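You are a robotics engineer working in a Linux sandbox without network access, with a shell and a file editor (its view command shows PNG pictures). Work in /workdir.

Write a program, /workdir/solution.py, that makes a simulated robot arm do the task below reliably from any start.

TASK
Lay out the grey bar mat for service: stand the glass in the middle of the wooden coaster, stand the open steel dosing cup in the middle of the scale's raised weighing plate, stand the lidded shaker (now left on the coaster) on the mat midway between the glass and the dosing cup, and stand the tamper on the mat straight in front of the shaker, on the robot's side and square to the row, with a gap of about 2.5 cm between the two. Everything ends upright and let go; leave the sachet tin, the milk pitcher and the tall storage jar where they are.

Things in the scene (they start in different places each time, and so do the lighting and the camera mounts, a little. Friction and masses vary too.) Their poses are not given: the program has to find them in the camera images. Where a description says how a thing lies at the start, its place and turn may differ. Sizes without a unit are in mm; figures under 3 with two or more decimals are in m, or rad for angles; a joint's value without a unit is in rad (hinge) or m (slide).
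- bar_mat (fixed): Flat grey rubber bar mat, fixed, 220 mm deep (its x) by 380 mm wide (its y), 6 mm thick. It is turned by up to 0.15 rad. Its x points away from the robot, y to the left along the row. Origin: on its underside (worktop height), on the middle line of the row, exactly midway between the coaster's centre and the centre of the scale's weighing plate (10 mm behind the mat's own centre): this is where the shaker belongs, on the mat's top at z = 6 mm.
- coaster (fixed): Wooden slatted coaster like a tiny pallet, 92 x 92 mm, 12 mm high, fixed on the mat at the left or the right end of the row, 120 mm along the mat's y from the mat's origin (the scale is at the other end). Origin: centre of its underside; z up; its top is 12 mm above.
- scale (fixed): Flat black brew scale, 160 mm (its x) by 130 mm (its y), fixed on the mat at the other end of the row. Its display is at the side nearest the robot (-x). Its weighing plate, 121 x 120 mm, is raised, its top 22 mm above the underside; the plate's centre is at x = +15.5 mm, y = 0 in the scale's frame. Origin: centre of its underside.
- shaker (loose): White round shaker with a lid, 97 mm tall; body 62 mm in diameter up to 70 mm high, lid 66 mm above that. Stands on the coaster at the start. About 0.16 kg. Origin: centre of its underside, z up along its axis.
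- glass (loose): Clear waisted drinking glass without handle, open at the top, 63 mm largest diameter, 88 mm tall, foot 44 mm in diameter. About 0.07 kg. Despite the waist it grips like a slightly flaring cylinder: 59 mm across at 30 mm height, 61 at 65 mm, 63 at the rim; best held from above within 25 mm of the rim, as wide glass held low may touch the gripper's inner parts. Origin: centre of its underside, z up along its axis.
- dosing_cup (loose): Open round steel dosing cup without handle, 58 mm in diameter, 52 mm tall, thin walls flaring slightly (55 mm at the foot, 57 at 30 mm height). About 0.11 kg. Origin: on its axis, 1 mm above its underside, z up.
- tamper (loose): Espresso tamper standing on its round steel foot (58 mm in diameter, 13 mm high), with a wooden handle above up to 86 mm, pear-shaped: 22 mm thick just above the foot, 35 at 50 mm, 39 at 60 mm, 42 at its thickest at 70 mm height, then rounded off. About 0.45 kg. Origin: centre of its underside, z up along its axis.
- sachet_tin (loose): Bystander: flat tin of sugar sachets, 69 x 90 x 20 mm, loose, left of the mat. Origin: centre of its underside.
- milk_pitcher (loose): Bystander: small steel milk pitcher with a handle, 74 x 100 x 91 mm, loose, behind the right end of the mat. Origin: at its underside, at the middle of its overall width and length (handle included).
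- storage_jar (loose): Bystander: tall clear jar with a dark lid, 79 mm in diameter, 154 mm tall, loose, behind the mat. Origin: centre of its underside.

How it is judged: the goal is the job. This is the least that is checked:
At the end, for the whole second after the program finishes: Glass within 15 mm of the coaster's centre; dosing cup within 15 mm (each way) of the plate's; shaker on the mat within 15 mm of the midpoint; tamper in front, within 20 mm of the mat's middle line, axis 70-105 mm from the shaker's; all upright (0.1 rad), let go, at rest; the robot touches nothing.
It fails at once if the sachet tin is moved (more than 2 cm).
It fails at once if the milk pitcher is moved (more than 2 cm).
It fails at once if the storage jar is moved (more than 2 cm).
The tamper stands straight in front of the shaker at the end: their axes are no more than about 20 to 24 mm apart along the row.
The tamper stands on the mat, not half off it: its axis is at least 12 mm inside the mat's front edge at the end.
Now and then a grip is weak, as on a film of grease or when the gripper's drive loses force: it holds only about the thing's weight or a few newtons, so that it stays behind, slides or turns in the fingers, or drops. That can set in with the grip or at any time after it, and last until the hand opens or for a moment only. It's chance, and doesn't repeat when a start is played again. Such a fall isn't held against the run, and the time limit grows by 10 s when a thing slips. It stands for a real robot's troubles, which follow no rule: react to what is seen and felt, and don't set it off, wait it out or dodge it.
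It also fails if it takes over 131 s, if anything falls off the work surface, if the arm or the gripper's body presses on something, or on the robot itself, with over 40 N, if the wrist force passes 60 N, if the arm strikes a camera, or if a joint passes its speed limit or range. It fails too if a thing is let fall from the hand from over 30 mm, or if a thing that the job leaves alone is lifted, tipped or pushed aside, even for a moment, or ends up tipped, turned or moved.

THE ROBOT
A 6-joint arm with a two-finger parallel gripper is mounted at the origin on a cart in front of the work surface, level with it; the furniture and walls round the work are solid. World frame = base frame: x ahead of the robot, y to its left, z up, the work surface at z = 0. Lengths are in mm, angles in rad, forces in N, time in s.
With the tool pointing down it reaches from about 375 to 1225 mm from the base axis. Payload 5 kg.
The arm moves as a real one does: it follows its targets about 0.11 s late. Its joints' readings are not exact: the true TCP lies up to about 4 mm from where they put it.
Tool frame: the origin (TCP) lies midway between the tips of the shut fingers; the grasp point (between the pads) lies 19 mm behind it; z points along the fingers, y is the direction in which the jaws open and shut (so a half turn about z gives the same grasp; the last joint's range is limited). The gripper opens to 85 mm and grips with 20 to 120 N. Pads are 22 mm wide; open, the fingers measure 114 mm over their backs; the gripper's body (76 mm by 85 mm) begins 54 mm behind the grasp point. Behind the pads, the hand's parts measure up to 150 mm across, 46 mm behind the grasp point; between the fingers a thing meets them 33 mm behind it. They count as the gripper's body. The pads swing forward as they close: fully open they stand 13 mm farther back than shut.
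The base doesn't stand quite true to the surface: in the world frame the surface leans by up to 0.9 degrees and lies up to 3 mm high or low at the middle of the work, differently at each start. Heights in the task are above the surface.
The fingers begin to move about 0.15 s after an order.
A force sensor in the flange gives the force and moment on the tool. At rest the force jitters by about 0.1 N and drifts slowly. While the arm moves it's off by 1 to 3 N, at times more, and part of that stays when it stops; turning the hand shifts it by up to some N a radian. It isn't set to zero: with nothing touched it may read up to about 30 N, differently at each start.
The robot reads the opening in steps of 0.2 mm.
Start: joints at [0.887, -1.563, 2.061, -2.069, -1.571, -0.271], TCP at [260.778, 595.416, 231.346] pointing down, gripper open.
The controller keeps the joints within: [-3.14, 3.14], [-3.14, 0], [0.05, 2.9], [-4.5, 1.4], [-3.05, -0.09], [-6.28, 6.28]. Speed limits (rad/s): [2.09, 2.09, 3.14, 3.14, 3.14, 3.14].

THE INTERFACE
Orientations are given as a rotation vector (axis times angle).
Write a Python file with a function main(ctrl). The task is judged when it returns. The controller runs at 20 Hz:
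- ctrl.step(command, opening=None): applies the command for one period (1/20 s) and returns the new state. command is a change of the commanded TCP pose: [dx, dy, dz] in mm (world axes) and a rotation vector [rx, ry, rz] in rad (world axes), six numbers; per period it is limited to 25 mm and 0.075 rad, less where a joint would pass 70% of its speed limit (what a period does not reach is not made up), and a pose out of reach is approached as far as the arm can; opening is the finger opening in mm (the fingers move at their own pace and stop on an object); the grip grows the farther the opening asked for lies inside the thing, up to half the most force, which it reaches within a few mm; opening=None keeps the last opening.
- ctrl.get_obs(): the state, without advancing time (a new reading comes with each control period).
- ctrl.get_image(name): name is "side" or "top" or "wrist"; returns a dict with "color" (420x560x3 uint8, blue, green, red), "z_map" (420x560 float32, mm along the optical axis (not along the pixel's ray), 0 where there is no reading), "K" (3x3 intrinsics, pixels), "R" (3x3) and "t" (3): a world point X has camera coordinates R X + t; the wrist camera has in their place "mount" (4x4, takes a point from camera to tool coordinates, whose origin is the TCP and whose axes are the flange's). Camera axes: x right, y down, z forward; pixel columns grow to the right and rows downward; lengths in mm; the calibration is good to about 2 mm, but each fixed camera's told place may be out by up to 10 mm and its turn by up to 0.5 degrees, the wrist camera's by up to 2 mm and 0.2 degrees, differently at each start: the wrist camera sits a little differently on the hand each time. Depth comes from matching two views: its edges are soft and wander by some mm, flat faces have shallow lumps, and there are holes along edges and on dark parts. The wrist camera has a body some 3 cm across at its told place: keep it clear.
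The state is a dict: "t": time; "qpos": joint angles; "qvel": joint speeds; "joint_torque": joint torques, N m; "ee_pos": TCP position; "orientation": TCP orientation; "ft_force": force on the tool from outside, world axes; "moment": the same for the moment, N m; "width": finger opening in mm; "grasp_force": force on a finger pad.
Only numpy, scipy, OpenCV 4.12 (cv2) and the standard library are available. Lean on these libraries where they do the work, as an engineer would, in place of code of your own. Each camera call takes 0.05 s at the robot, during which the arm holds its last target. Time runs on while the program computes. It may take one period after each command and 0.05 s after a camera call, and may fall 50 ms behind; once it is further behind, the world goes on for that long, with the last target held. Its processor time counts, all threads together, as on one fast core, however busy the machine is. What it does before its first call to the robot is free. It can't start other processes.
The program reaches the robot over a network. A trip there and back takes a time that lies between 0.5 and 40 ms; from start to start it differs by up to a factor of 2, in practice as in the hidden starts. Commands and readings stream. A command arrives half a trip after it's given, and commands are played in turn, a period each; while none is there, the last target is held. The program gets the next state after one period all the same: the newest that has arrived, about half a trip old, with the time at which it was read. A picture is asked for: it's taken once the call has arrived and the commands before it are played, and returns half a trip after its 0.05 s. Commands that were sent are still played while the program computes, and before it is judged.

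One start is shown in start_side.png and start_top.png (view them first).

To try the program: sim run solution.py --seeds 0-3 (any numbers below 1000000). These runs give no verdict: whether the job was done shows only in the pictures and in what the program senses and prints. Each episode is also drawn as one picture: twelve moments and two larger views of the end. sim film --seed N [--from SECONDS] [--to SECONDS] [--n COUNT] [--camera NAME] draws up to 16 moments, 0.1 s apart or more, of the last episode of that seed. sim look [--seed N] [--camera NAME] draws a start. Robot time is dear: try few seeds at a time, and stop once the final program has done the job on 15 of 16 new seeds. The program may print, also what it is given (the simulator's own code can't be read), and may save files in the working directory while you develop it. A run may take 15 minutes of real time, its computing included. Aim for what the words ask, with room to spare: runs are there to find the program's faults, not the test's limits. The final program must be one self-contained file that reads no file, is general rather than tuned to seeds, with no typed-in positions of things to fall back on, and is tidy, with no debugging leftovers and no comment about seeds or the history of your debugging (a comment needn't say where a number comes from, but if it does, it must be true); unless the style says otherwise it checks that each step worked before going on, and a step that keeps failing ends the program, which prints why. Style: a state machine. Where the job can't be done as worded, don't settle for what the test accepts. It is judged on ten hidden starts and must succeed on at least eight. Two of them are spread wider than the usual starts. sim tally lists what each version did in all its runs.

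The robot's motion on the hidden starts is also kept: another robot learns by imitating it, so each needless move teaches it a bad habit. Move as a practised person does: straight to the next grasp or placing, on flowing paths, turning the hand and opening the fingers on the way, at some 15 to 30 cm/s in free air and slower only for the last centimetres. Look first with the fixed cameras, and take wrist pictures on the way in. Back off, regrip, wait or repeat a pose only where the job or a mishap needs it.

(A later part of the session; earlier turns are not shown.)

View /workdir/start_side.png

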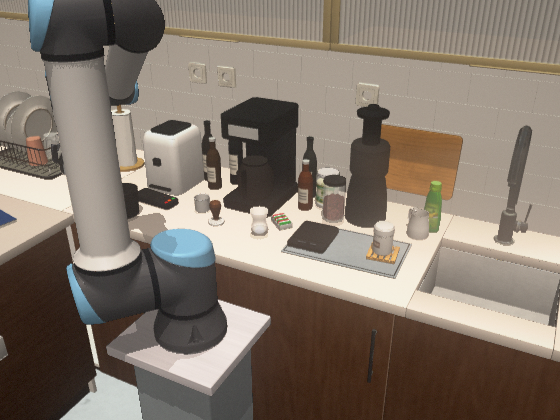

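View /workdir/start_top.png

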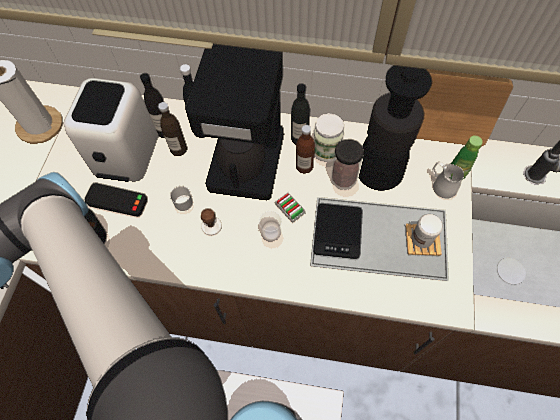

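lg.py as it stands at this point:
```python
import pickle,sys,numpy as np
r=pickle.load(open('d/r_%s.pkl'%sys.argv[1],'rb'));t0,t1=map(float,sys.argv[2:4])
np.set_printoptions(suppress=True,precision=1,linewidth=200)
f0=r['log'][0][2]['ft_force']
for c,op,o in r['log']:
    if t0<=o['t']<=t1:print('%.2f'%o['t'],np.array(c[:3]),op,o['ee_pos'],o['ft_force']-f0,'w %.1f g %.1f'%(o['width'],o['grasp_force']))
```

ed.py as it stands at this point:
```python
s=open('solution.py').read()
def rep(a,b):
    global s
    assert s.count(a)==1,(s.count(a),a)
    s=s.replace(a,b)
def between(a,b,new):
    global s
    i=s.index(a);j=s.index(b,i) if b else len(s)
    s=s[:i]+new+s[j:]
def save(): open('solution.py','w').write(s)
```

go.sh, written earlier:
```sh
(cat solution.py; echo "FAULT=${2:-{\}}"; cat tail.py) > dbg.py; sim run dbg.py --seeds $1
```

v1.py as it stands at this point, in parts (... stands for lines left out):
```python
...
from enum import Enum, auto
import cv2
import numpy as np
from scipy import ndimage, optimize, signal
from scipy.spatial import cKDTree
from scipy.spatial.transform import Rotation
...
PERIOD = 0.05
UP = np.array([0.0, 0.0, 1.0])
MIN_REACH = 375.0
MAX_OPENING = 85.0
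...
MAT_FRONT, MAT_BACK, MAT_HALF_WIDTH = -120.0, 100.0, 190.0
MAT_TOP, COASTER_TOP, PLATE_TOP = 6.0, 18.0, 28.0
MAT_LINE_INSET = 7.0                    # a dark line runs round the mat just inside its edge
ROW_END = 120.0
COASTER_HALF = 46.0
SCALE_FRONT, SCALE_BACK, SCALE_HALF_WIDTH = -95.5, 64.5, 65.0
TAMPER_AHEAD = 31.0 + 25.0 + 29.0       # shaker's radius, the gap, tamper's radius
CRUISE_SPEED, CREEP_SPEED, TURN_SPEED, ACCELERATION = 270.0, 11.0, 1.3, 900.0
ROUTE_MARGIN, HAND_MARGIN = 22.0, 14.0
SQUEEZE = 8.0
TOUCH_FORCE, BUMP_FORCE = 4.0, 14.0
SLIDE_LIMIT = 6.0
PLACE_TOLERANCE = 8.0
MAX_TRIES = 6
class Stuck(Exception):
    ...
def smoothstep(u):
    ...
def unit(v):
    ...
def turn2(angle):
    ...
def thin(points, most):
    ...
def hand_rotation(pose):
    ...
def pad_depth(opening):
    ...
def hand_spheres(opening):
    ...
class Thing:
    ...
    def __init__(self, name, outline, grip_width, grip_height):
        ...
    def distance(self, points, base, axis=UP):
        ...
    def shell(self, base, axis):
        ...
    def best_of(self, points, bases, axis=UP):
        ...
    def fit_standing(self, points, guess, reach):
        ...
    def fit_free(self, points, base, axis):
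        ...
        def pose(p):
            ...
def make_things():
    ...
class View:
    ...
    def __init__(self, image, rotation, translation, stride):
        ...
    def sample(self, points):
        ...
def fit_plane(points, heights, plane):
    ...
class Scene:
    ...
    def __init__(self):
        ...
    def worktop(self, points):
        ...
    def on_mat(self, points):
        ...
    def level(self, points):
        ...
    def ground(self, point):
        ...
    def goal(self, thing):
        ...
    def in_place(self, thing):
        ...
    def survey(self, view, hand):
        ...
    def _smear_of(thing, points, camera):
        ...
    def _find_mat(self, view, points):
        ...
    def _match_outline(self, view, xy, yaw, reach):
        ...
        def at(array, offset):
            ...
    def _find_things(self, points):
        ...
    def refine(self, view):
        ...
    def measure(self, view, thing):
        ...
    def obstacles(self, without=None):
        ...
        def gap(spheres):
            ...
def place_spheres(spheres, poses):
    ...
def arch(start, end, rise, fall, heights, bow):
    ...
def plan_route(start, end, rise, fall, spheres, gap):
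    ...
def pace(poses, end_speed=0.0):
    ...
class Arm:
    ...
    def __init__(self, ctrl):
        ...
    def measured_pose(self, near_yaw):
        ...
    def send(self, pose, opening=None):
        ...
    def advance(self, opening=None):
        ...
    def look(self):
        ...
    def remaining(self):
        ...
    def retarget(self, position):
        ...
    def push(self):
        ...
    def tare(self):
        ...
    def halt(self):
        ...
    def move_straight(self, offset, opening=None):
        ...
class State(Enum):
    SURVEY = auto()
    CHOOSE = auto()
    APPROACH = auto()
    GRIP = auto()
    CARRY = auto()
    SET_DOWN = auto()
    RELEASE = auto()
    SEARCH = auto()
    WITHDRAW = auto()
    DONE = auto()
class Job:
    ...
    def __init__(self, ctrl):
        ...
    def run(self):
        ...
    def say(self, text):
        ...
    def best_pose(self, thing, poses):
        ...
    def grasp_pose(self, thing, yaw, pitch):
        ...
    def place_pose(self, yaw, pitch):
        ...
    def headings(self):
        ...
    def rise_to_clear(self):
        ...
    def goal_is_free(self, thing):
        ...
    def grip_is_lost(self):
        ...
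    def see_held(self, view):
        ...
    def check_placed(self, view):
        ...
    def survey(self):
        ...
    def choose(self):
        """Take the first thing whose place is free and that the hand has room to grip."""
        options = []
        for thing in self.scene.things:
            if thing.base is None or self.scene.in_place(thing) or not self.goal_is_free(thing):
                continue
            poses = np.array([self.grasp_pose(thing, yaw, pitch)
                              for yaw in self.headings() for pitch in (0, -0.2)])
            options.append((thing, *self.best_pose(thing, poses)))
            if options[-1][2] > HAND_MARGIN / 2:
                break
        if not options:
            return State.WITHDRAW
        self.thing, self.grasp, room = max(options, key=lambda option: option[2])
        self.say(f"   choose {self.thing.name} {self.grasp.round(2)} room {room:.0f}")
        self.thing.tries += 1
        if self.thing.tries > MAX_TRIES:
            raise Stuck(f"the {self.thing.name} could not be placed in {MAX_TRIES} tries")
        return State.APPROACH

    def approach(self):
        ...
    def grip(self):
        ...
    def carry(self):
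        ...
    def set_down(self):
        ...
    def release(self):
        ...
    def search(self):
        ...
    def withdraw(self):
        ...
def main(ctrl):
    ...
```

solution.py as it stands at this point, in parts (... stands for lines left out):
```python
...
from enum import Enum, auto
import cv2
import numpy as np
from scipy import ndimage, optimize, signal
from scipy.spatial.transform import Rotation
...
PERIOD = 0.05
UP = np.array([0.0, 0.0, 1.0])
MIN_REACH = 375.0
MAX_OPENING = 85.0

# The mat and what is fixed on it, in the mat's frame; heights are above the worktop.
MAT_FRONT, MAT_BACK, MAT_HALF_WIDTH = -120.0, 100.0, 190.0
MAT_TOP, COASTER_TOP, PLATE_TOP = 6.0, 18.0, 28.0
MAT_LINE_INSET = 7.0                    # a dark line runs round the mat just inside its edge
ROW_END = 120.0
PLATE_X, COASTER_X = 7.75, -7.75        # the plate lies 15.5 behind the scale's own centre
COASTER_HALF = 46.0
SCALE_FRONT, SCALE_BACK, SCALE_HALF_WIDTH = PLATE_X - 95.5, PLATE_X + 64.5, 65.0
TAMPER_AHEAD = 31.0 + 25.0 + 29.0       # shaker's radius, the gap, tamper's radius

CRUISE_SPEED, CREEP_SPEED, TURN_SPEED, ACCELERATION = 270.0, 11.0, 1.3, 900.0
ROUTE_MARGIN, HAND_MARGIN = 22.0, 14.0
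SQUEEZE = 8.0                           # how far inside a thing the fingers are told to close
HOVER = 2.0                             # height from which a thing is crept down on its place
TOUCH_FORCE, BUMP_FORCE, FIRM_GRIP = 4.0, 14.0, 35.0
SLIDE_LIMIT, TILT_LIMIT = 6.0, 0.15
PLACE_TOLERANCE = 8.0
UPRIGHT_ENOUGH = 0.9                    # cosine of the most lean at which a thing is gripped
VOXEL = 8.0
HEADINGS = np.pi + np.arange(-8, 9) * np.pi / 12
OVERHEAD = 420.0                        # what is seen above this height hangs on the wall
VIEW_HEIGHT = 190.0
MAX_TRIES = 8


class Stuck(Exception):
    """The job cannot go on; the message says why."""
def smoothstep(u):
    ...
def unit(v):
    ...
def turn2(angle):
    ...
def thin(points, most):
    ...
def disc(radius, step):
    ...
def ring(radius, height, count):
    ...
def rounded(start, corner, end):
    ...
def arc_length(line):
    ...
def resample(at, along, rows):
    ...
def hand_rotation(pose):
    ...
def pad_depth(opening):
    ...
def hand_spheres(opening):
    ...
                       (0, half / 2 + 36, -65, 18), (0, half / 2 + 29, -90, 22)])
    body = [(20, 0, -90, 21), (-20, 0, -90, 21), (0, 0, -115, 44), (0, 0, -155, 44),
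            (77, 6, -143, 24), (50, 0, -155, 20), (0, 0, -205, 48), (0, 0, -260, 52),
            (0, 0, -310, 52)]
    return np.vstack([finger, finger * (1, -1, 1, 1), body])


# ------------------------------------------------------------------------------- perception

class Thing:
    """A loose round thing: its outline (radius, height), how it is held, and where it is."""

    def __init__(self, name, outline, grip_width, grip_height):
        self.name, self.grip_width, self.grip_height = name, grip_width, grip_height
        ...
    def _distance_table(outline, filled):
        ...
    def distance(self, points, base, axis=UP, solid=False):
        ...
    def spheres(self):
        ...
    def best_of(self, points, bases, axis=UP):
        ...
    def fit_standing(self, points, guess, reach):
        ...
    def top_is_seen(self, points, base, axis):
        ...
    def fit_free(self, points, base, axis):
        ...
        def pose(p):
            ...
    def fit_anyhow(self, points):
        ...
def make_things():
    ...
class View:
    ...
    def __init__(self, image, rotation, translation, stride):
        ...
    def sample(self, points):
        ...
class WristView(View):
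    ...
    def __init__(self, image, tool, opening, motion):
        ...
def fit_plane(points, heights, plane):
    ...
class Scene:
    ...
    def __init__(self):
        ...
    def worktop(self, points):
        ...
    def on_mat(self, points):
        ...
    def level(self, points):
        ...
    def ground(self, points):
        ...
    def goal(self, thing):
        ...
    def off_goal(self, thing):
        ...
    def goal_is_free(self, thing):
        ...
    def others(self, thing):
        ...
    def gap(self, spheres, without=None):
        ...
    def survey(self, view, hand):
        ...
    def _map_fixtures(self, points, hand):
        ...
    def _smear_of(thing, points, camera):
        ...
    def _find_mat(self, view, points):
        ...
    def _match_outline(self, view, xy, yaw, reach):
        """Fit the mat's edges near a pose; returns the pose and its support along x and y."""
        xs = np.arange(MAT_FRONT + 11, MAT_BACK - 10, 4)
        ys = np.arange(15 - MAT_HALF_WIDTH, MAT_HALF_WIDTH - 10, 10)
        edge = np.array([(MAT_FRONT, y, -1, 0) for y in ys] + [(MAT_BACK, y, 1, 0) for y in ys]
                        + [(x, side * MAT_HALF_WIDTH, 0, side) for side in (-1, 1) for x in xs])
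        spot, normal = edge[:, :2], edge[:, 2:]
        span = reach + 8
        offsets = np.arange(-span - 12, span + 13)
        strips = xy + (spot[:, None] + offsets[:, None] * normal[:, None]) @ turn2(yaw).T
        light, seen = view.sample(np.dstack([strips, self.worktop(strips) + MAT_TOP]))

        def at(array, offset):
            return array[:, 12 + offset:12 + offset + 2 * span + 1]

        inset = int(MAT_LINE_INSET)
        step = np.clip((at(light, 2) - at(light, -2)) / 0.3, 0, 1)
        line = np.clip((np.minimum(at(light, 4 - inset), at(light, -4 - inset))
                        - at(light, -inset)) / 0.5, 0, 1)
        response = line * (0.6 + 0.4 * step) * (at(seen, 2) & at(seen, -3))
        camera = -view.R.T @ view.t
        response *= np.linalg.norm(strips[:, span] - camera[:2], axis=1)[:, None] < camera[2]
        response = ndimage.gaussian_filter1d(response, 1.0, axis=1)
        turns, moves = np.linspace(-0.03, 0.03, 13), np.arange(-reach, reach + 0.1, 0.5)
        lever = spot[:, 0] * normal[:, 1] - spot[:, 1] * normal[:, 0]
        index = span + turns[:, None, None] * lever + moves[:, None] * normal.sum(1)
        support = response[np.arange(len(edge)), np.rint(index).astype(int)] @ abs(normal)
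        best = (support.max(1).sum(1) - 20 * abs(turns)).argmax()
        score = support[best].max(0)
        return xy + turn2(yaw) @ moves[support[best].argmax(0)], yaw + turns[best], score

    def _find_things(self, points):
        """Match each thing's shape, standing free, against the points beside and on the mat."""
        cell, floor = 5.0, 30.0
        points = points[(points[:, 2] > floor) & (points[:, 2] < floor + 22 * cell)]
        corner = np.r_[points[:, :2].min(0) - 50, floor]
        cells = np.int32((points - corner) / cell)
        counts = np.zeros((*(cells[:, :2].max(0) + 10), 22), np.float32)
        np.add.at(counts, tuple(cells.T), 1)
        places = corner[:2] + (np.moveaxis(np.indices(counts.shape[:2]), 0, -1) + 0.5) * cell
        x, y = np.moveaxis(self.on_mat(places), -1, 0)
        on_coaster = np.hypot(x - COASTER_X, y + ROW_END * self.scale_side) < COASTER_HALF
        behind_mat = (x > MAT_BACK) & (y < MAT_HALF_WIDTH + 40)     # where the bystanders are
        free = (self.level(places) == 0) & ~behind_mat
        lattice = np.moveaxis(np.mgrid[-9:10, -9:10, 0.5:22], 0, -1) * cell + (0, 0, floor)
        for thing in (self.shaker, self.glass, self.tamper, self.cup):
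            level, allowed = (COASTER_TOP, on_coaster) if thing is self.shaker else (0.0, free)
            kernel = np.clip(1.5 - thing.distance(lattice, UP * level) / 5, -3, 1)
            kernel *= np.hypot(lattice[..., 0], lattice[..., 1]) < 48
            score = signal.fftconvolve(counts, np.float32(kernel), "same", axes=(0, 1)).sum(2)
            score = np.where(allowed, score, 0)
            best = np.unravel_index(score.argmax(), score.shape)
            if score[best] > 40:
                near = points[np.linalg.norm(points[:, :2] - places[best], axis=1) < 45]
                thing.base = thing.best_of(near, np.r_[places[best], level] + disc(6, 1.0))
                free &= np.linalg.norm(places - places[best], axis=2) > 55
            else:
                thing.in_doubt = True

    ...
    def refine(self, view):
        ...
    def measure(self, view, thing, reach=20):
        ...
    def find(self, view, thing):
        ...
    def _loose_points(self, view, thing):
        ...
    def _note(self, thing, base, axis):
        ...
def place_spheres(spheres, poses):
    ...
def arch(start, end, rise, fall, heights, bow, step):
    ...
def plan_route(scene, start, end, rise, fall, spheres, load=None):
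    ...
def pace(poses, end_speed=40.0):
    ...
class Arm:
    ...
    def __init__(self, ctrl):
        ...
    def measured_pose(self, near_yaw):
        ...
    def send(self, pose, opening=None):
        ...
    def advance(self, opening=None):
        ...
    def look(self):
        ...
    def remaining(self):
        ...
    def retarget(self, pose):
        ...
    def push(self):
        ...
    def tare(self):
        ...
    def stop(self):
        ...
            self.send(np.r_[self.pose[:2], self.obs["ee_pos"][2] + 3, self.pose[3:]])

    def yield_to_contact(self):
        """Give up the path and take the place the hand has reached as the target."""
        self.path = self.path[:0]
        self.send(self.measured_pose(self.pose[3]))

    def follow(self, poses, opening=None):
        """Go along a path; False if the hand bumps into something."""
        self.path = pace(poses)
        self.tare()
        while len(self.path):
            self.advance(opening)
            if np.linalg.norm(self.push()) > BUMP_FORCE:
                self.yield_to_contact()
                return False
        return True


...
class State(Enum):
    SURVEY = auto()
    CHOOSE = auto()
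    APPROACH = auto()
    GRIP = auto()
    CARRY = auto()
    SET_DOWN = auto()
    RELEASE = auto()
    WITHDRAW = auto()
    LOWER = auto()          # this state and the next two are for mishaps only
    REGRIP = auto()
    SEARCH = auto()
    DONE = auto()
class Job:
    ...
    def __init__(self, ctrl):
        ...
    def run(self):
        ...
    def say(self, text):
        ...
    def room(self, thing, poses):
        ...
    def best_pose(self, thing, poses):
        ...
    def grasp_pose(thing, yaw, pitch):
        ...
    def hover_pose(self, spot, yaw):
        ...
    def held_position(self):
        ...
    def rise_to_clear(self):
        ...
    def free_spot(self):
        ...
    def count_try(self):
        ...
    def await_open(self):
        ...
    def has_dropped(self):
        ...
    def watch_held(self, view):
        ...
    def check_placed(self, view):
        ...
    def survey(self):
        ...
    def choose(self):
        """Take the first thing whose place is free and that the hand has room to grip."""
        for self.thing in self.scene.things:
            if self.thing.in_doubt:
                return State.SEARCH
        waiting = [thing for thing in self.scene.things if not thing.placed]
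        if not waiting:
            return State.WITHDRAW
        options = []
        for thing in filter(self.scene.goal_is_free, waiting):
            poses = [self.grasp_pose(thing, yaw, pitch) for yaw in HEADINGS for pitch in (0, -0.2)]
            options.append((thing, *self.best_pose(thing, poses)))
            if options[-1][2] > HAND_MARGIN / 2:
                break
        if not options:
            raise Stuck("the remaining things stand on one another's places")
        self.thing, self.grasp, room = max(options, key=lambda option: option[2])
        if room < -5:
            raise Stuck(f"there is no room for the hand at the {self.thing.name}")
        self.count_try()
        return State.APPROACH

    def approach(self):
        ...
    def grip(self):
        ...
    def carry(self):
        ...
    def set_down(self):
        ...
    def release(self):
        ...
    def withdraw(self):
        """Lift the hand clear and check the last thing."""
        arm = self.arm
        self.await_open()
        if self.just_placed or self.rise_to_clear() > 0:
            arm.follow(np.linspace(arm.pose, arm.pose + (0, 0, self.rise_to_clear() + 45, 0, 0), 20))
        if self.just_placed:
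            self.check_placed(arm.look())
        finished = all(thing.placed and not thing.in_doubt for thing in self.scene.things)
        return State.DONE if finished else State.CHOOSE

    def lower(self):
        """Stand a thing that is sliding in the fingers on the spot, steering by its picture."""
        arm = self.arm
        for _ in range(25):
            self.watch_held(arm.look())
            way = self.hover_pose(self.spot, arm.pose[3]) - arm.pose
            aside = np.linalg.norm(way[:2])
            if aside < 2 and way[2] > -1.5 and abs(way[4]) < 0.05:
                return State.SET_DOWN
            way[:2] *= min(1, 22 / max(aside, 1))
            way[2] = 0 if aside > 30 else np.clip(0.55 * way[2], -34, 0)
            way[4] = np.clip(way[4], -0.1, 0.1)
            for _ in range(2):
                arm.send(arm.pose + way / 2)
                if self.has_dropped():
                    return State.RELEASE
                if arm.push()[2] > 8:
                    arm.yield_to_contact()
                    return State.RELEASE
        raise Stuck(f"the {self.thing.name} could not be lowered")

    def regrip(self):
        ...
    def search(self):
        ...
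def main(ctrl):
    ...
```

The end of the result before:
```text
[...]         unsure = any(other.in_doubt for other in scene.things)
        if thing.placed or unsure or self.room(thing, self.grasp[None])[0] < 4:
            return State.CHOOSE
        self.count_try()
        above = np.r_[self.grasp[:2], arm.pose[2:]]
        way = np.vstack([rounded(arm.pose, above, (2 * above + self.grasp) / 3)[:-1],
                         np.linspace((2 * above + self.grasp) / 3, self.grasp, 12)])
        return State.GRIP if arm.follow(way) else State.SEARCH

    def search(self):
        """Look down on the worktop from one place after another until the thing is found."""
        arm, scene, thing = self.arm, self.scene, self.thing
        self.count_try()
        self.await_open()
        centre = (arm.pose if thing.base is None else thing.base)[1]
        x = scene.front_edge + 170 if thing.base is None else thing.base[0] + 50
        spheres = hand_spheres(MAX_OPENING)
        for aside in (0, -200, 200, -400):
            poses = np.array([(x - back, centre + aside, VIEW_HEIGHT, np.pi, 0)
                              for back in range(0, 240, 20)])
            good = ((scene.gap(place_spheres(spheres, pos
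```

```bash
cd /workdir; cat > t12.py <<'E'
import pickle,glob,numpy as np
from scipy.spatial.transform import Rotation as Ro
for f in sorted(glob.glob('d/r_*.pkl')):
    r=pickle.load(open(f,'rb'));L=r['log'];a=r['pics'][0][1];p=a['ee_pos'].copy();R=Ro.from_rotvec(a['orientation']);H=[];out=[]
    for c,op,o in L:
        p=p+np.array(c[:3]);R=Ro.from_rotvec(c[3:])*R;H.append((p,R))
    for i,(c,op,o) in enumerate(L[:-4]):
        if op is not None and op<60: out.append('%.1f/%.3f'%(np.linalg.norm(H[i+3][0]-L[i+3][2]['ee_pos']),(H[i+3][1].inv()*Ro.from_rotvec(L[i+3][2]['orientation'])).magnitude()))
    print(f,*out)
E
python3 t12.py; python3 lg.py 59996 16.6 17.3;  python3 lg.py 46210 4.4 5.0
```

```text
d/r_32620.pkl 0.2/0.001 0.2/0.000 0.2/0.000 0.2/0.000
d/r_33433.pkl 0.2/0.001 0.2/0.000 0.2/0.001 0.1/0.000 0.2/0.001
d/r_35126.pkl 0.1/0.000 0.1/0.000 0.1/0.000 0.1/0.000
d/r_35670.pkl 0.2/0.000 0.2/0.000 0.2/0.000 0.2/0.000 0.2/0.000 0.1/0.000 0.2/0.000 0.1/0.000
d/r_35888.pkl 0.2/0.000 0.2/0.000 0.0/0.000 0.0/0.000 0.2/0.000
d/r_38416.pkl 0.0/0.000
d/r_39751.pkl 0.6/0.001 0.2/0.000 0.2/0.000 0.2/0.000
d/r_42055.pkl 0.1/0.000 0.1/0.000 1.5/0.001 0.1/0.000
d/r_43163.pkl 1.5/0.001 0.1/0.000 0.1/0.000 0.1/0.000
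d/r_46210.pkl 0.0/0.000 0.2/0.000 0.2/0.000 0.2/0.000
d/r_46417.pkl 0.2/0.000 0.1/0.000 0.2/0.000 0.2/0.000 0.1/0.000
d/r_47480.pkl 0.1/0.000 0.1/0.000 1.4/0.001 0.1/0.000 0.1/0.000 0.1/0.000
d/r_52640.pkl 0.3/0.001 0.3/0.001 0.3/0.001 0.3/0.001
d/r_58529.pkl 0.2/0.001 0.0/0.000 0.2/0.000 0.1/0.000 0.2/0.000 0.1/0.000 0.2/0.001
d/r_59927.pkl 0.5/0.001 0.5/0.001 0.4/0.001 0.4/0.001
d/r_59996.pkl 0.2/0.000 0.2/0.000 0.0/0.000
d/r_62344.pkl 0.2/0.000 0.2/0.000 0.2/0.000 0.2/0.000
d/r_63080.pkl 0.1/0.000 0.1/0.000 1.4/0.001 0.1/0.000
d/r_63130.pkl 0.6/0.002 0.5/0.002 0.6/0.002 0.5/0.002 0.6/0.002 0.5/0.002
d/r_88118.pkl 1.5/0.001 0.1/0.000 0.1/0.000 0.1/0.000
16.64 [ -1.2 -13.3  -1.8] None [ 462.4 -152.2  143.4] [ 3.3 -1.7 -0.1] w 60.2 g 64.7
16.69 [ -0.8 -13.3  -1.8] None [ 460.8 -165.6  141.7] [ 3.6 -1.8  1.1] w 63.7 g 0.0
16.80 [  3.4 -10.5 -17. ] None [ 458.6 -190.6  138.4] [ 3.4 -3.3  0.3] w 65.3 g 0.0
16.85 [  3.4 -10.5 -17. ] None [ 459.4 -197.7  134.3] [ 2.5 -0.3  5.1] w 65.3 g 0.0
16.97 [  0.5  -1.6 -11.9] None [ 463.3 -214.3  110.3] [ 3.8 -4.5 -2. ] w 59.3 g 0.0
17.02 [  0.5  -1.6 -11.9] None [ 464.2 -217.4  103.3] [ 3.4 -2.5  1.3] w 53.7 g 0.0
17.07 [0. 0. 0.] 85.0 [ 465.1 -219.6   94.5] [ 3.6 -1.6  0.6] w 53.3 g 0.0
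17.12 [0. 0. 0.] None [ 465.2 -220.8   86.3] [ 2.7 -3.2 -2.3] w 53.1 g 0.0
17.17 [0. 0. 0.] None [ 465.1 -221.1   81.9] [ 3.2 -1.9 -1. ] w 53.1 g 0.0
17.22 [0. 0. 0.] None [ 465.2 -221.4   80.3] [ 3.  -1.9  0.4] w 56.6 g 0.0
17.27 [0. 0. 0.] None [ 465.3 -221.5   79.7] [ 2.9 -1.4  0.2] w 63.7 g 0.0
4.44 [  0.5 -13.4  -0.8] None [411.4 154.3 128.9] [-1.5  1.1 -0.3] w 56.4 g 63.8
4.49 [  0.7 -13.4  -0.8] None [411.7 140.9 128.2] [-0.4  1.6 -0.6] w 60.6 g 0.0
4.60 [10.8  2.1  0. ] None [412.7 117.4 126.8] [-2.8 -2.5  0. ] w 61.5 g 0.0
4.65 [10.8  2.1  0. ] None [415.7 114.3 126.4] [-3.3 -2.1 -1.4] w 61.5 g 0.0
4.76 [  9.1   1.8 -17. ] None [430.1 114.6 126.5] [-1.9 -0.3  2.4] w 55.5 g 0.0
4.81 [  9.1   1.8 -17. ] None [436.2 115.5 121.9] [-2.4 -0.6  3. ] w 49.7 g 0.0
4.86 [0. 0. 0.] 82 [443.5 116.8 111. ] [-0.1 -0.4 -1.6] w 49.5 g 0.0
4.91 [0. 0. 0.] None [448.3 117.8 100.7] [ 0.  -0.6 -3.9] w 49.3 g 0.0
4.96 [0. 0. 0.] None [450.4 118.4  95.4] [-0.3 -0.1 -2.5] w 49.3 g 0.0
```

```bash
cd /workdir; python3 - <<'E'
from ed import *
rep("if arm.push()[2] > 8:","if arm.push()[2] > (BUMP_FORCE if way[2] < -6 else 2 * TOUCH_FORCE):")
rep("270.0, 11.0, 1.3, 900.0","270.0, 11.0, 1.2, 900.0")
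rep("/ 0.073)","/ 0.068)")
rep("[self.grasp_pose(thing, yaw, pitch) for yaw in HEADINGS for pitch in (0, -0.2)]","[self.grasp_pose(thing, yaw, pitch) for yaw in HEADINGS for pitch in LEANS]")
rep("HEADINGS = np.pi + np.arange(-8, 9) * np.pi / 12\n","HEADINGS = np.pi + np.arange(-8, 9) * np.pi / 12    # yaws and pitches tried for the hand\nLEANS = (0.0, -0.17, -0.34)\n")
rep("MAT_LINE_INSET = 7.0 ","MAT_LINE_INSET = 7   ")
rep("        inset = int(MAT_LINE_INSET)\n","")
rep("""        line = np.clip((np.minimum(at(light, 4 - inset), at(light, -4 - inset))
                        - at(light, -inset)) / 0.5, 0, 1)
""","""        beside_line = np.minimum(at(light, 4 - MAT_LINE_INSET), at(light, -4 - MAT_LINE_INSET))
        line = np.clip((beside_line - at(light, -MAT_LINE_INSET)) / 0.5, 0, 1)
""")
rep("""        for self.thing in self.scene.things:
            if self.thing.in_doubt:
                return State.SEARCH
""","""        for thing in self.scene.things:
            if thing.in_doubt:
                self.thing = thing
                return State.SEARCH
""")
rep("""    def follow(self, poses, opening=None):""","""    def follow(self, poses):""")
rep("""        while len(self.path):
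            self.advance(opening)""","""        while len(self.path):
            self.advance()""")
rep("# the plate lies 15.5 behind the scale's own centre","# their centres lie either side of the row's middle line")
rep("""            arm.follow(np.linspace(arm.pose, arm.pose + (0, 0, self.rise_to_clear() + 45, 0, 0), 20))
""","""            clear = arm.pose + (0, 0, self.rise_to_clear() + 45, 0, 0)
            if not arm.follow(np.linspace(arm.pose, clear, 20)):
                raise Stuck("the hand met something as it rose")
""")
rep("# ------------------------------------------------------------------------------- perception","# ------------------------------------------------------------------------------- perception")
rep('''        """Match each thing's shape, standing free, against the points beside and on the mat."""''','''        """Match each thing's shape, standing free: the shaker on the coaster, the rest off the mat."""''')
save()
E
sed -i 's/^_main=main/_main=main\nif "lean" in FAULT: LEANS=(FAULT["lean"],)/' tail.py; sh go.sh 14 "{'lean':-0.34}"
```

```text
seed 14: ran (25.17 s, 0.38 s of it while the program computed)
  peaks (forces smoothed over 0.04 s; joint_speed as a share of its limit): {'wrist_N': 14.72, 'joint_speed': 0.53}
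  printed:
      7.6 s  the dosing cup stands 0.2 mm from its place
     11.8 s  the shaker stands 0.6 mm from its place
     18.5 s  the glass stands 2.4 mm from its place
     23.9 s  the tamper stands 1.9 mm from its place
     23.9 s  the mat is laid out
    rec 39751
seed 14 drawn, picture: /workdir/pics/film_37_14.png
1 run
```

```bash
cd /workdir; sim run solution.py --seeds 1000-1007 | grep -v "printed:"
```

```text
seed 1000: ran (26.4 s, 0.28 s of it while the program computed)
  peaks (forces smoothed over 0.04 s; joint_speed as a share of its limit): {'wrist_N': 19.36, 'joint_speed': 0.6}
      6.4 s  the dosing cup stands 1.6 mm from its place
     10.8 s  the shaker stands 1.5 mm from its place
     13.7 s  the grip on the glass is failing
     19.4 s  the glass stands 1.7 mm from its place
     25.1 s  the tamper stands 3.0 mm from its place
     25.1 s  the mat is laid out
seed 1001: ran (31.33 s, 0.36 s of it while the program computed)
  peaks (forces smoothed over 0.04 s; joint_speed as a share of its limit): {'wrist_N': 18.24, 'joint_speed': 0.5}
      7.4 s  the dosing cup stands 0.9 mm from its place
     11.7 s  the shaker stands 1.4 mm from its place
     15.0 s  the grip on the glass is failing
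     21.5 s  the glass stands 1.4 mm from its place
     30.0 s  the tamper stands 0.5 mm from its place
     30.0 s  the mat is laid out
seed 1002: ran (25.73 s, 0.24 s of it while the program computed)
  peaks (forces smoothed over 0.04 s; joint_speed as a share of its limit): {'wrist_N': 19.45, 'joint_speed': 0.54}
      7.5 s  the dosing cup stands 0.7 mm from its place
     11.8 s  the shaker stands 1.4 mm from its place
     18.1 s  the glass stands 1.4 mm from its place
     24.4 s  the tamper stands 2.0 mm from its place
     24.4 s  the mat is laid out
seed 1003: ran (25.82 s, 0.28 s of it while the program computed)
  peaks (forces smoothed over 0.04 s; joint_speed as a share of its limit): {'wrist_N': 18.8, 'joint_speed': 0.62}
      6.4 s  the dosing cup stands 0.9 mm from its place
     10.8 s  the shaker stands 1.0 mm from its place
     17.0 s  the glass stands 2.2 mm from its place
     24.5 s  the tamper stands 0.8 mm from its place
     24.5 s  the mat is laid out
seed 1004: ran (24.51 s, 0.28 s of it while the program computed)
  peaks (forces smoothed over 0.04 s; joint_speed as a share of its limit): {'wrist_N': 19.22, 'joint_speed': 0.59}
      6.0 s  the dosing cup stands 0.7 mm from its place
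     10.2 s  the shaker stands 0.7 mm from its place
     17.6 s  the glass stands 0.8 mm from its place
     23.2 s  the tamper stands 1.3 mm from its place
     23.2 s  the mat is laid out
seed 1005: ran (26.04 s, 0.57 s of it while the program computed)
  peaks (forces smoothed over 0.04 s; joint_speed as a share of its limit): {'wrist_N': 19.39, 'joint_speed': 0.5}
      6.6 s  the dosing cup stands 0.5 mm from its place
     10.9 s  the shaker stands 1.1 mm from its place
     18.3 s  the glass stands 1.2 mm from its place
     24.7 s  the tamper stands 1.3 mm from its place
     24.7 s  the mat is laid out
seed 1006: ran (24.41 s, 0.34 s of it while the program computed)
  peaks (forces smoothed over 0.04 s; joint_speed as a share of its limit): {'wrist_N': 25.12, 'joint_speed': 0.53}
      8.2 s  the dosing cup stands 0.9 mm from its place
     12.4 s  the shaker stands 0.6 mm from its place
     18.2 s  the glass stands 1.4 mm from its place
     23.1 s  the tamper stands 1.8 mm from its place
     23.1 s  the mat is laid out
seed 1007: ran (25.08 s, 0.22 s of it while the program computed)
  peaks (forces smoothed over 0.04 s; joint_speed as a share of its limit): {'wrist_N': 24.96, 'joint_speed': 0.6}
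      7.2 s  the dosing cup stands 1.1 mm from its place
     11.5 s  the shaker stands 1.0 mm from its place
     17.2 s  the glass stands 1.5 mm from its place
     23.8 s  the tamper stands 2.4 mm from its place
     23.8 s  the mat is laid out
seed 1000 drawn, picture: /workdir/pics/film_45_1000.png
seed 1001 drawn, picture: /workdir/pics/film_45_1001.png
seed 1002 drawn, picture: /workdir/pics/film_45_1002.png
seed 1003 drawn, picture: /workdir/pics/film_45_1003.png
seed 1004 drawn, picture: /workdir/pics/film_45_1004.png
seed 1005 drawn, picture: /workdir/pics/film_45_1005.png
seed 1006 drawn, picture: /workdir/pics/film_45_1006.png
seed 1007 drawn, picture: /workdir/pics/film_45_1007.png
8 run
```

```bash
cd /workdir; sim run solution.py --seeds 1008-1015 | grep -v "printed:\|drawn"; python3 - <<'E'
import cv2,glob,numpy as np
for k,rg in (('a',range(1000,1008)),('b',range(1008,1016))):
    T=[]
    for s in rg:
        I=cv2.imread(sorted(glob.glob('pics/film_*_%d.png'%s))[-1])[675:]
        T.append(np.hstack([I[100:400,40:560],I[90:390,700:1130]]))
    cv2.imwrite(k+'.png',np.vstack([np.hstack(T[i:i+2]) for i in range(0,8,2)]))
E
```

View /workdir/a.png

View /workdir/b.png

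```text
seed 1008: ran (25.28 s, 0.39 s of it while the program computed)
  peaks (forces smoothed over 0.04 s; joint_speed as a share of its limit): {'wrist_N': 19.02, 'joint_speed': 0.55}
      7.3 s  the dosing cup stands 0.5 mm from its place
     11.6 s  the shaker stands 0.7 mm from its place
     16.9 s  the glass stands 0.7 mm from its place
     24.0 s  the tamper stands 2.1 mm from its place
     24.0 s  the mat is laid out
seed 1009: ran (27.33 s, 0.48 s of it while the program computed)
  peaks (forces smoothed over 0.04 s; joint_speed as a share of its limit): {'wrist_N': 19.71, 'joint_speed': 0.59}
      5.9 s  the dosing cup stands 1.3 mm from its place
     10.2 s  the shaker stands 0.5 mm from its place
     17.8 s  the glass stands 1.6 mm from its place
     26.0 s  the tamper stands 2.1 mm from its place
     26.0 s  the mat is laid out
seed 1010: ran (25.17 s, 0.42 s of it while the program computed)
  peaks (forces smoothed over 0.04 s; joint_speed as a share of its limit): {'wrist_N': 23.7, 'joint_speed': 0.6}
      6.3 s  the dosing cup stands 1.6 mm from its place
     10.7 s  the shaker stands 0.6 mm from its place
     18.3 s  the glass stands 0.8 mm from its place
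     23.9 s  the tamper stands 2.4 mm from its place
     23.9 s  the mat is laid out
seed 1011: ran (28.74 s, 0.46 s of it while the program computed)
  peaks (forces smoothed over 0.04 s; joint_speed as a share of its limit): {'wrist_N': 23.74, 'joint_speed': 0.53}
      8.1 s  the dosing cup stands 1.0 mm from its place
     10.0 s  the grip on the shaker is failing
     14.2 s  the shaker stands 0.3 mm from its place
     16.7 s  the grip on the glass is failing
     21.2 s  the glass stands 1.3 mm from its place
     27.4 s  the tamper stands 1.7 mm from its place
     27.4 s  the mat is laid out
seed 1012: ran (29.04 s, 0.23 s of it while the program computed)
  peaks (forces smoothed over 0.04 s; joint_speed as a share of its limit): {'wrist_N': 20.02, 'joint_speed': 0.58}
      7.0 s  the dosing cup stands 0.8 mm from its place
      9.5 s  the grip on the shaker is failing
     14.1 s  the shaker stands 1.1 mm from its place
     19.8 s  the glass stands 0.6 mm from its place
     22.2 s  the grip on the tamper is failing
     27.7 s  the tamper stands 2.0 mm from its place
     27.7 s  the mat is laid out
seed 1013: ran (26.99 s, 0.25 s of it while the program computed)
  peaks (forces smoothed over 0.04 s; joint_speed as a share of its limit): {'wrist_N': 20.73, 'joint_speed': 0.65}
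      6.1 s  the dosing cup stands 0.8 mm from its place
     10.5 s  the shaker stands 1.6 mm from its place
     18.1 s  the glass stands 1.6 mm from its place
     25.7 s  the tamper stands 0.7 mm from its place
     25.7 s  the mat is laid out
seed 1014: ran (25.21 s, 0.45 s of it while the program computed)
  peaks (forces smoothed over 0.04 s; joint_speed as a share of its limit): {'wrist_N': 22.69, 'joint_speed': 0.51}
      7.7 s  the dosing cup stands 0.8 mm from its place
     12.0 s  the shaker stands 0.8 mm from its place
     17.4 s  the glass stands 1.2 mm from its place
     23.9 s  the tamper stands 1.0 mm from its place
     23.9 s  the mat is laid out
seed 1015: ran (27.24 s, 0.28 s of it while the program computed)
  peaks (forces smoothed over 0.04 s; joint_speed as a share of its limit): {'wrist_N': 19.02, 'joint_speed': 0.62}
      3.5 s  the grip on the dosing cup is failing
      9.9 s  the dosing cup stands 0.3 mm from its place
     14.1 s  the shaker stands 0.7 mm from its place
     19.5 s  the glass stands 0.8 mm from its place
     25.9 s  the tamper stands 2.1 mm from its place
     25.9 s  the mat is laid out
8 run
```

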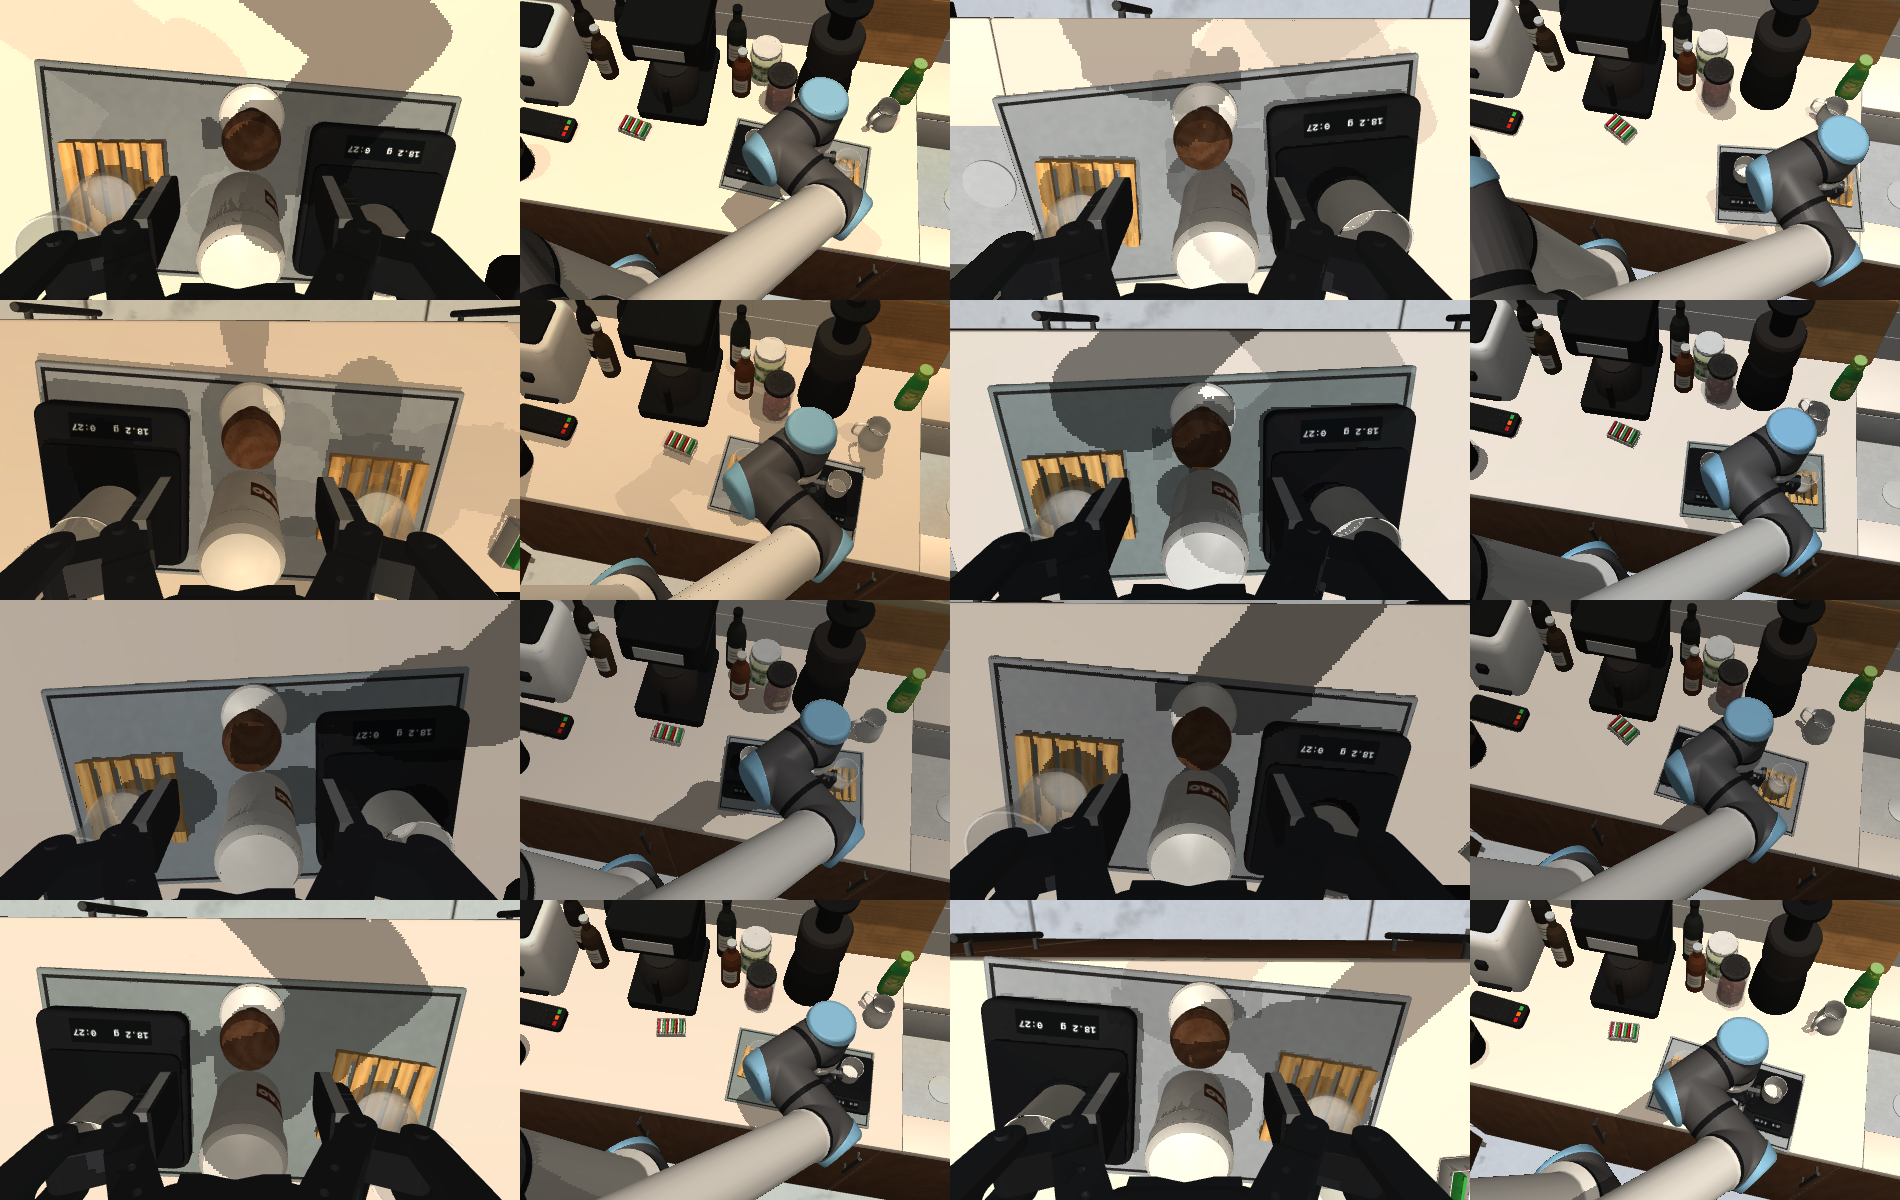

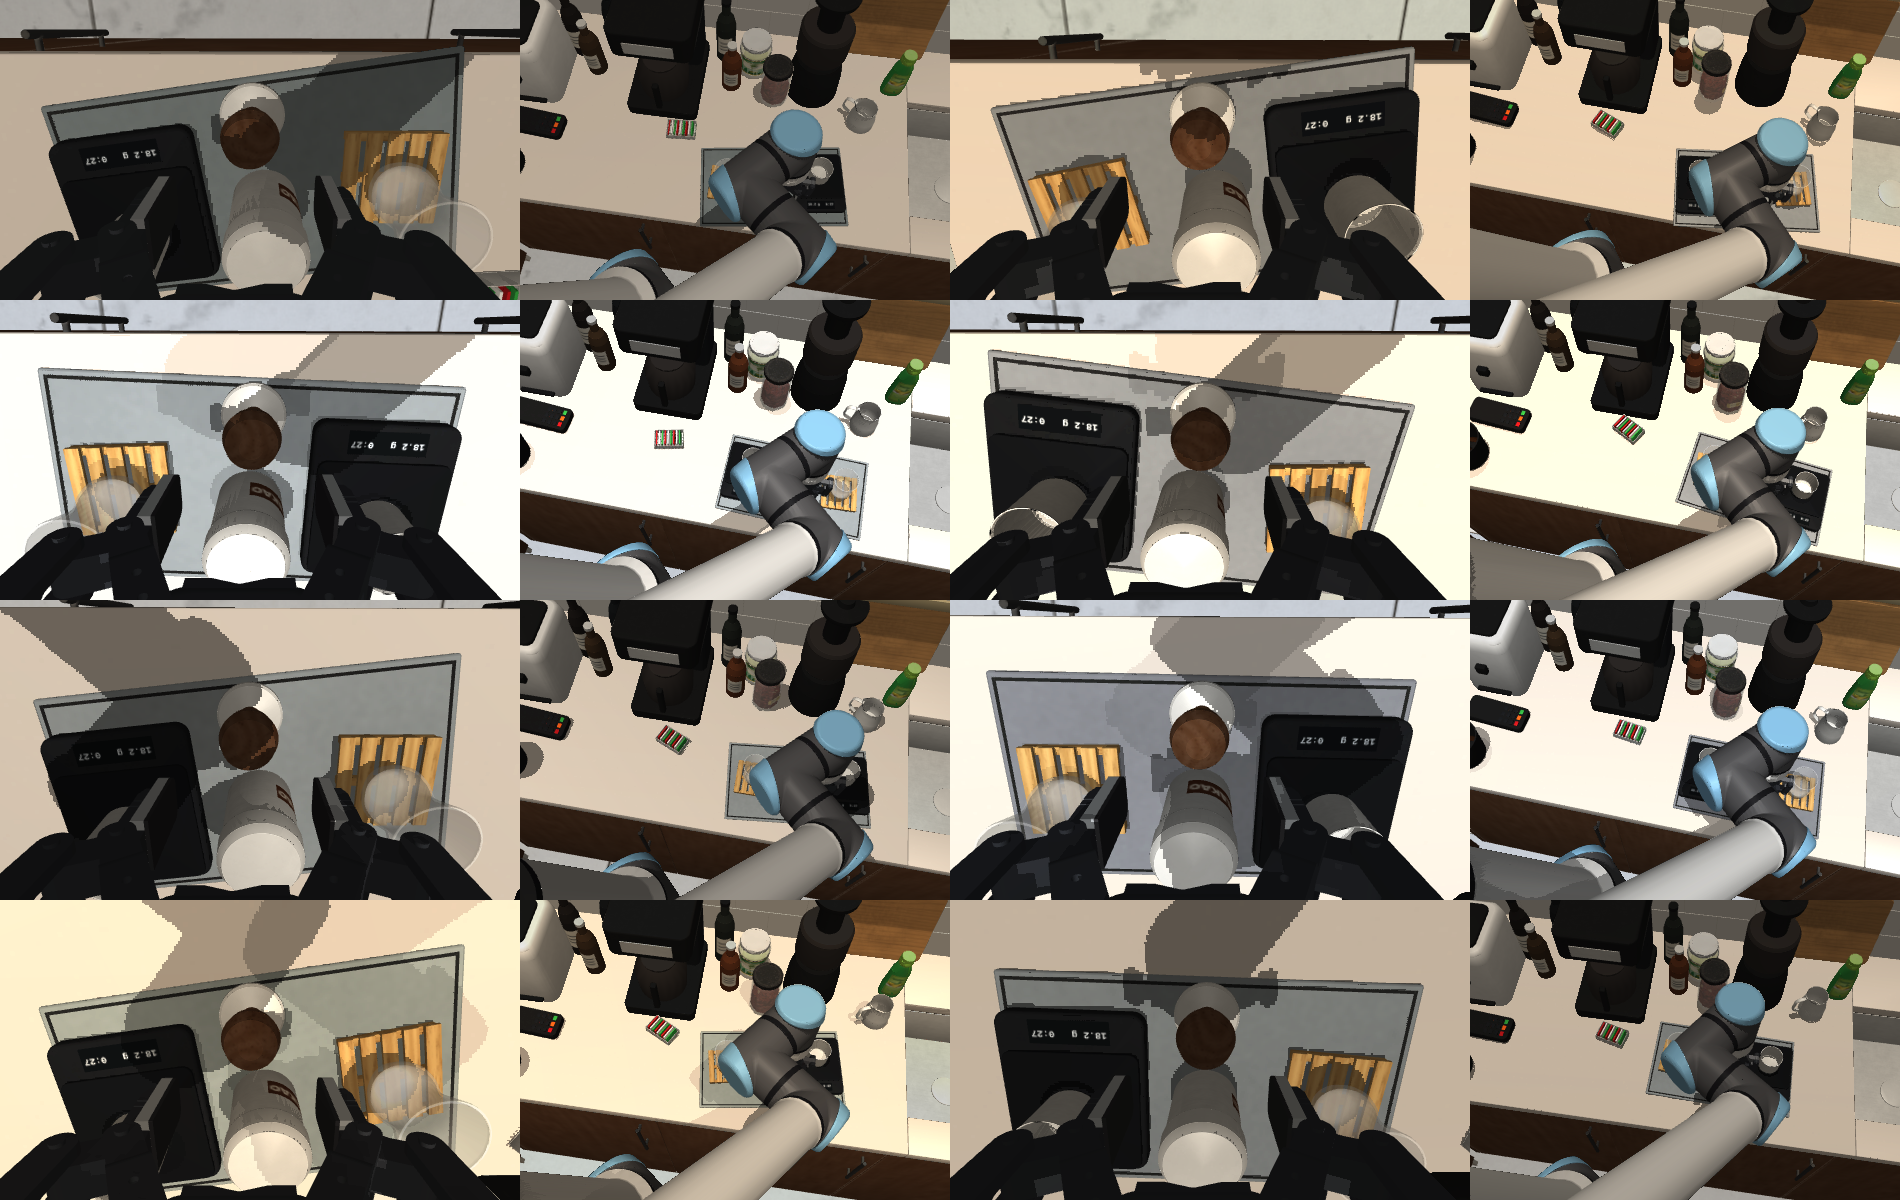

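```bash
cd /workdir; grep -n -i "dbg\|seed\|open(\|pickle" solution.py; sim tally | tail -25; mkdir -p dev; mv t*.py v*.py cap*.py dbg.py ed.py lg.py go.sh o1.txt a*.png b.png d dev/; ls
```

```text
828:    def await_open(self):
909:        self.await_open()
1025:        self.await_open()
1059:        self.await_open()
1080:        self.await_open()
versions 1-2: 8 runs
version 3, dbg.py: 2 runs, on seeds 0-1; peak wrist force 37 N, highest fall 10 mm, largest shift of a thing to be left alone 0 mm
version 4, dbg.py: 6 runs, on seeds 1-6; peak wrist force 21 N, highest fall 0 mm, largest shift of a thing to be left alone 0 mm
version 5, dbg.py: 6 runs, on seeds 7-12; peak wrist force 33 N, highest fall 0 mm, largest shift of a thing to be left alone 0 mm
version 6, dbg.py: 1 runs, on seeds 11; peak wrist force 31 N, highest fall 0 mm, largest shift of a thing to be left alone 0 mm
version 7, dbg.py: 1 runs, on seeds 10; peak wrist force 17 N, highest fall 24 mm, largest shift of a thing to be left alone 0 mm
version 8, dbg.py: 8 runs, on seeds 13-20; peak wrist force 21 N, highest fall 0 mm, largest shift of a thing to be left alone 0 mm
version 9, dbg.py: 1 runs, on seeds 13; peak wrist force 20 N, highest fall 763 mm, largest shift of a thing to be left alone 0 mm
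version 10, dbg.py: 1 runs, on seeds 19; peak wrist force 46 N, highest fall 86 mm, largest shift of a thing to be left alone 0 mm
version 11, dbg.py: 1 runs, on seeds 13; peak wrist force 19 N, highest fall 733 mm, largest shift of a thing to be left alone 0 mm
version 12, dbg.py: 1 runs, on seeds 19; peak wrist force 23 N, highest fall 69 mm, largest shift of a thing to be left alone 0 mm
version 13, dbg.py: 1 runs, on seeds 14; peak wrist force 15 N, highest fall 0 mm, largest shift of a thing to be left alone 0 mm
version 14, solution.py as it stands: 16 runs, on seeds 1000-1015; peak wrist force 25 N, highest fall 0 mm, largest shift of a thing to be left alone 0 mm
dev
pics
solution.py
start_side.png
start_top.png
```

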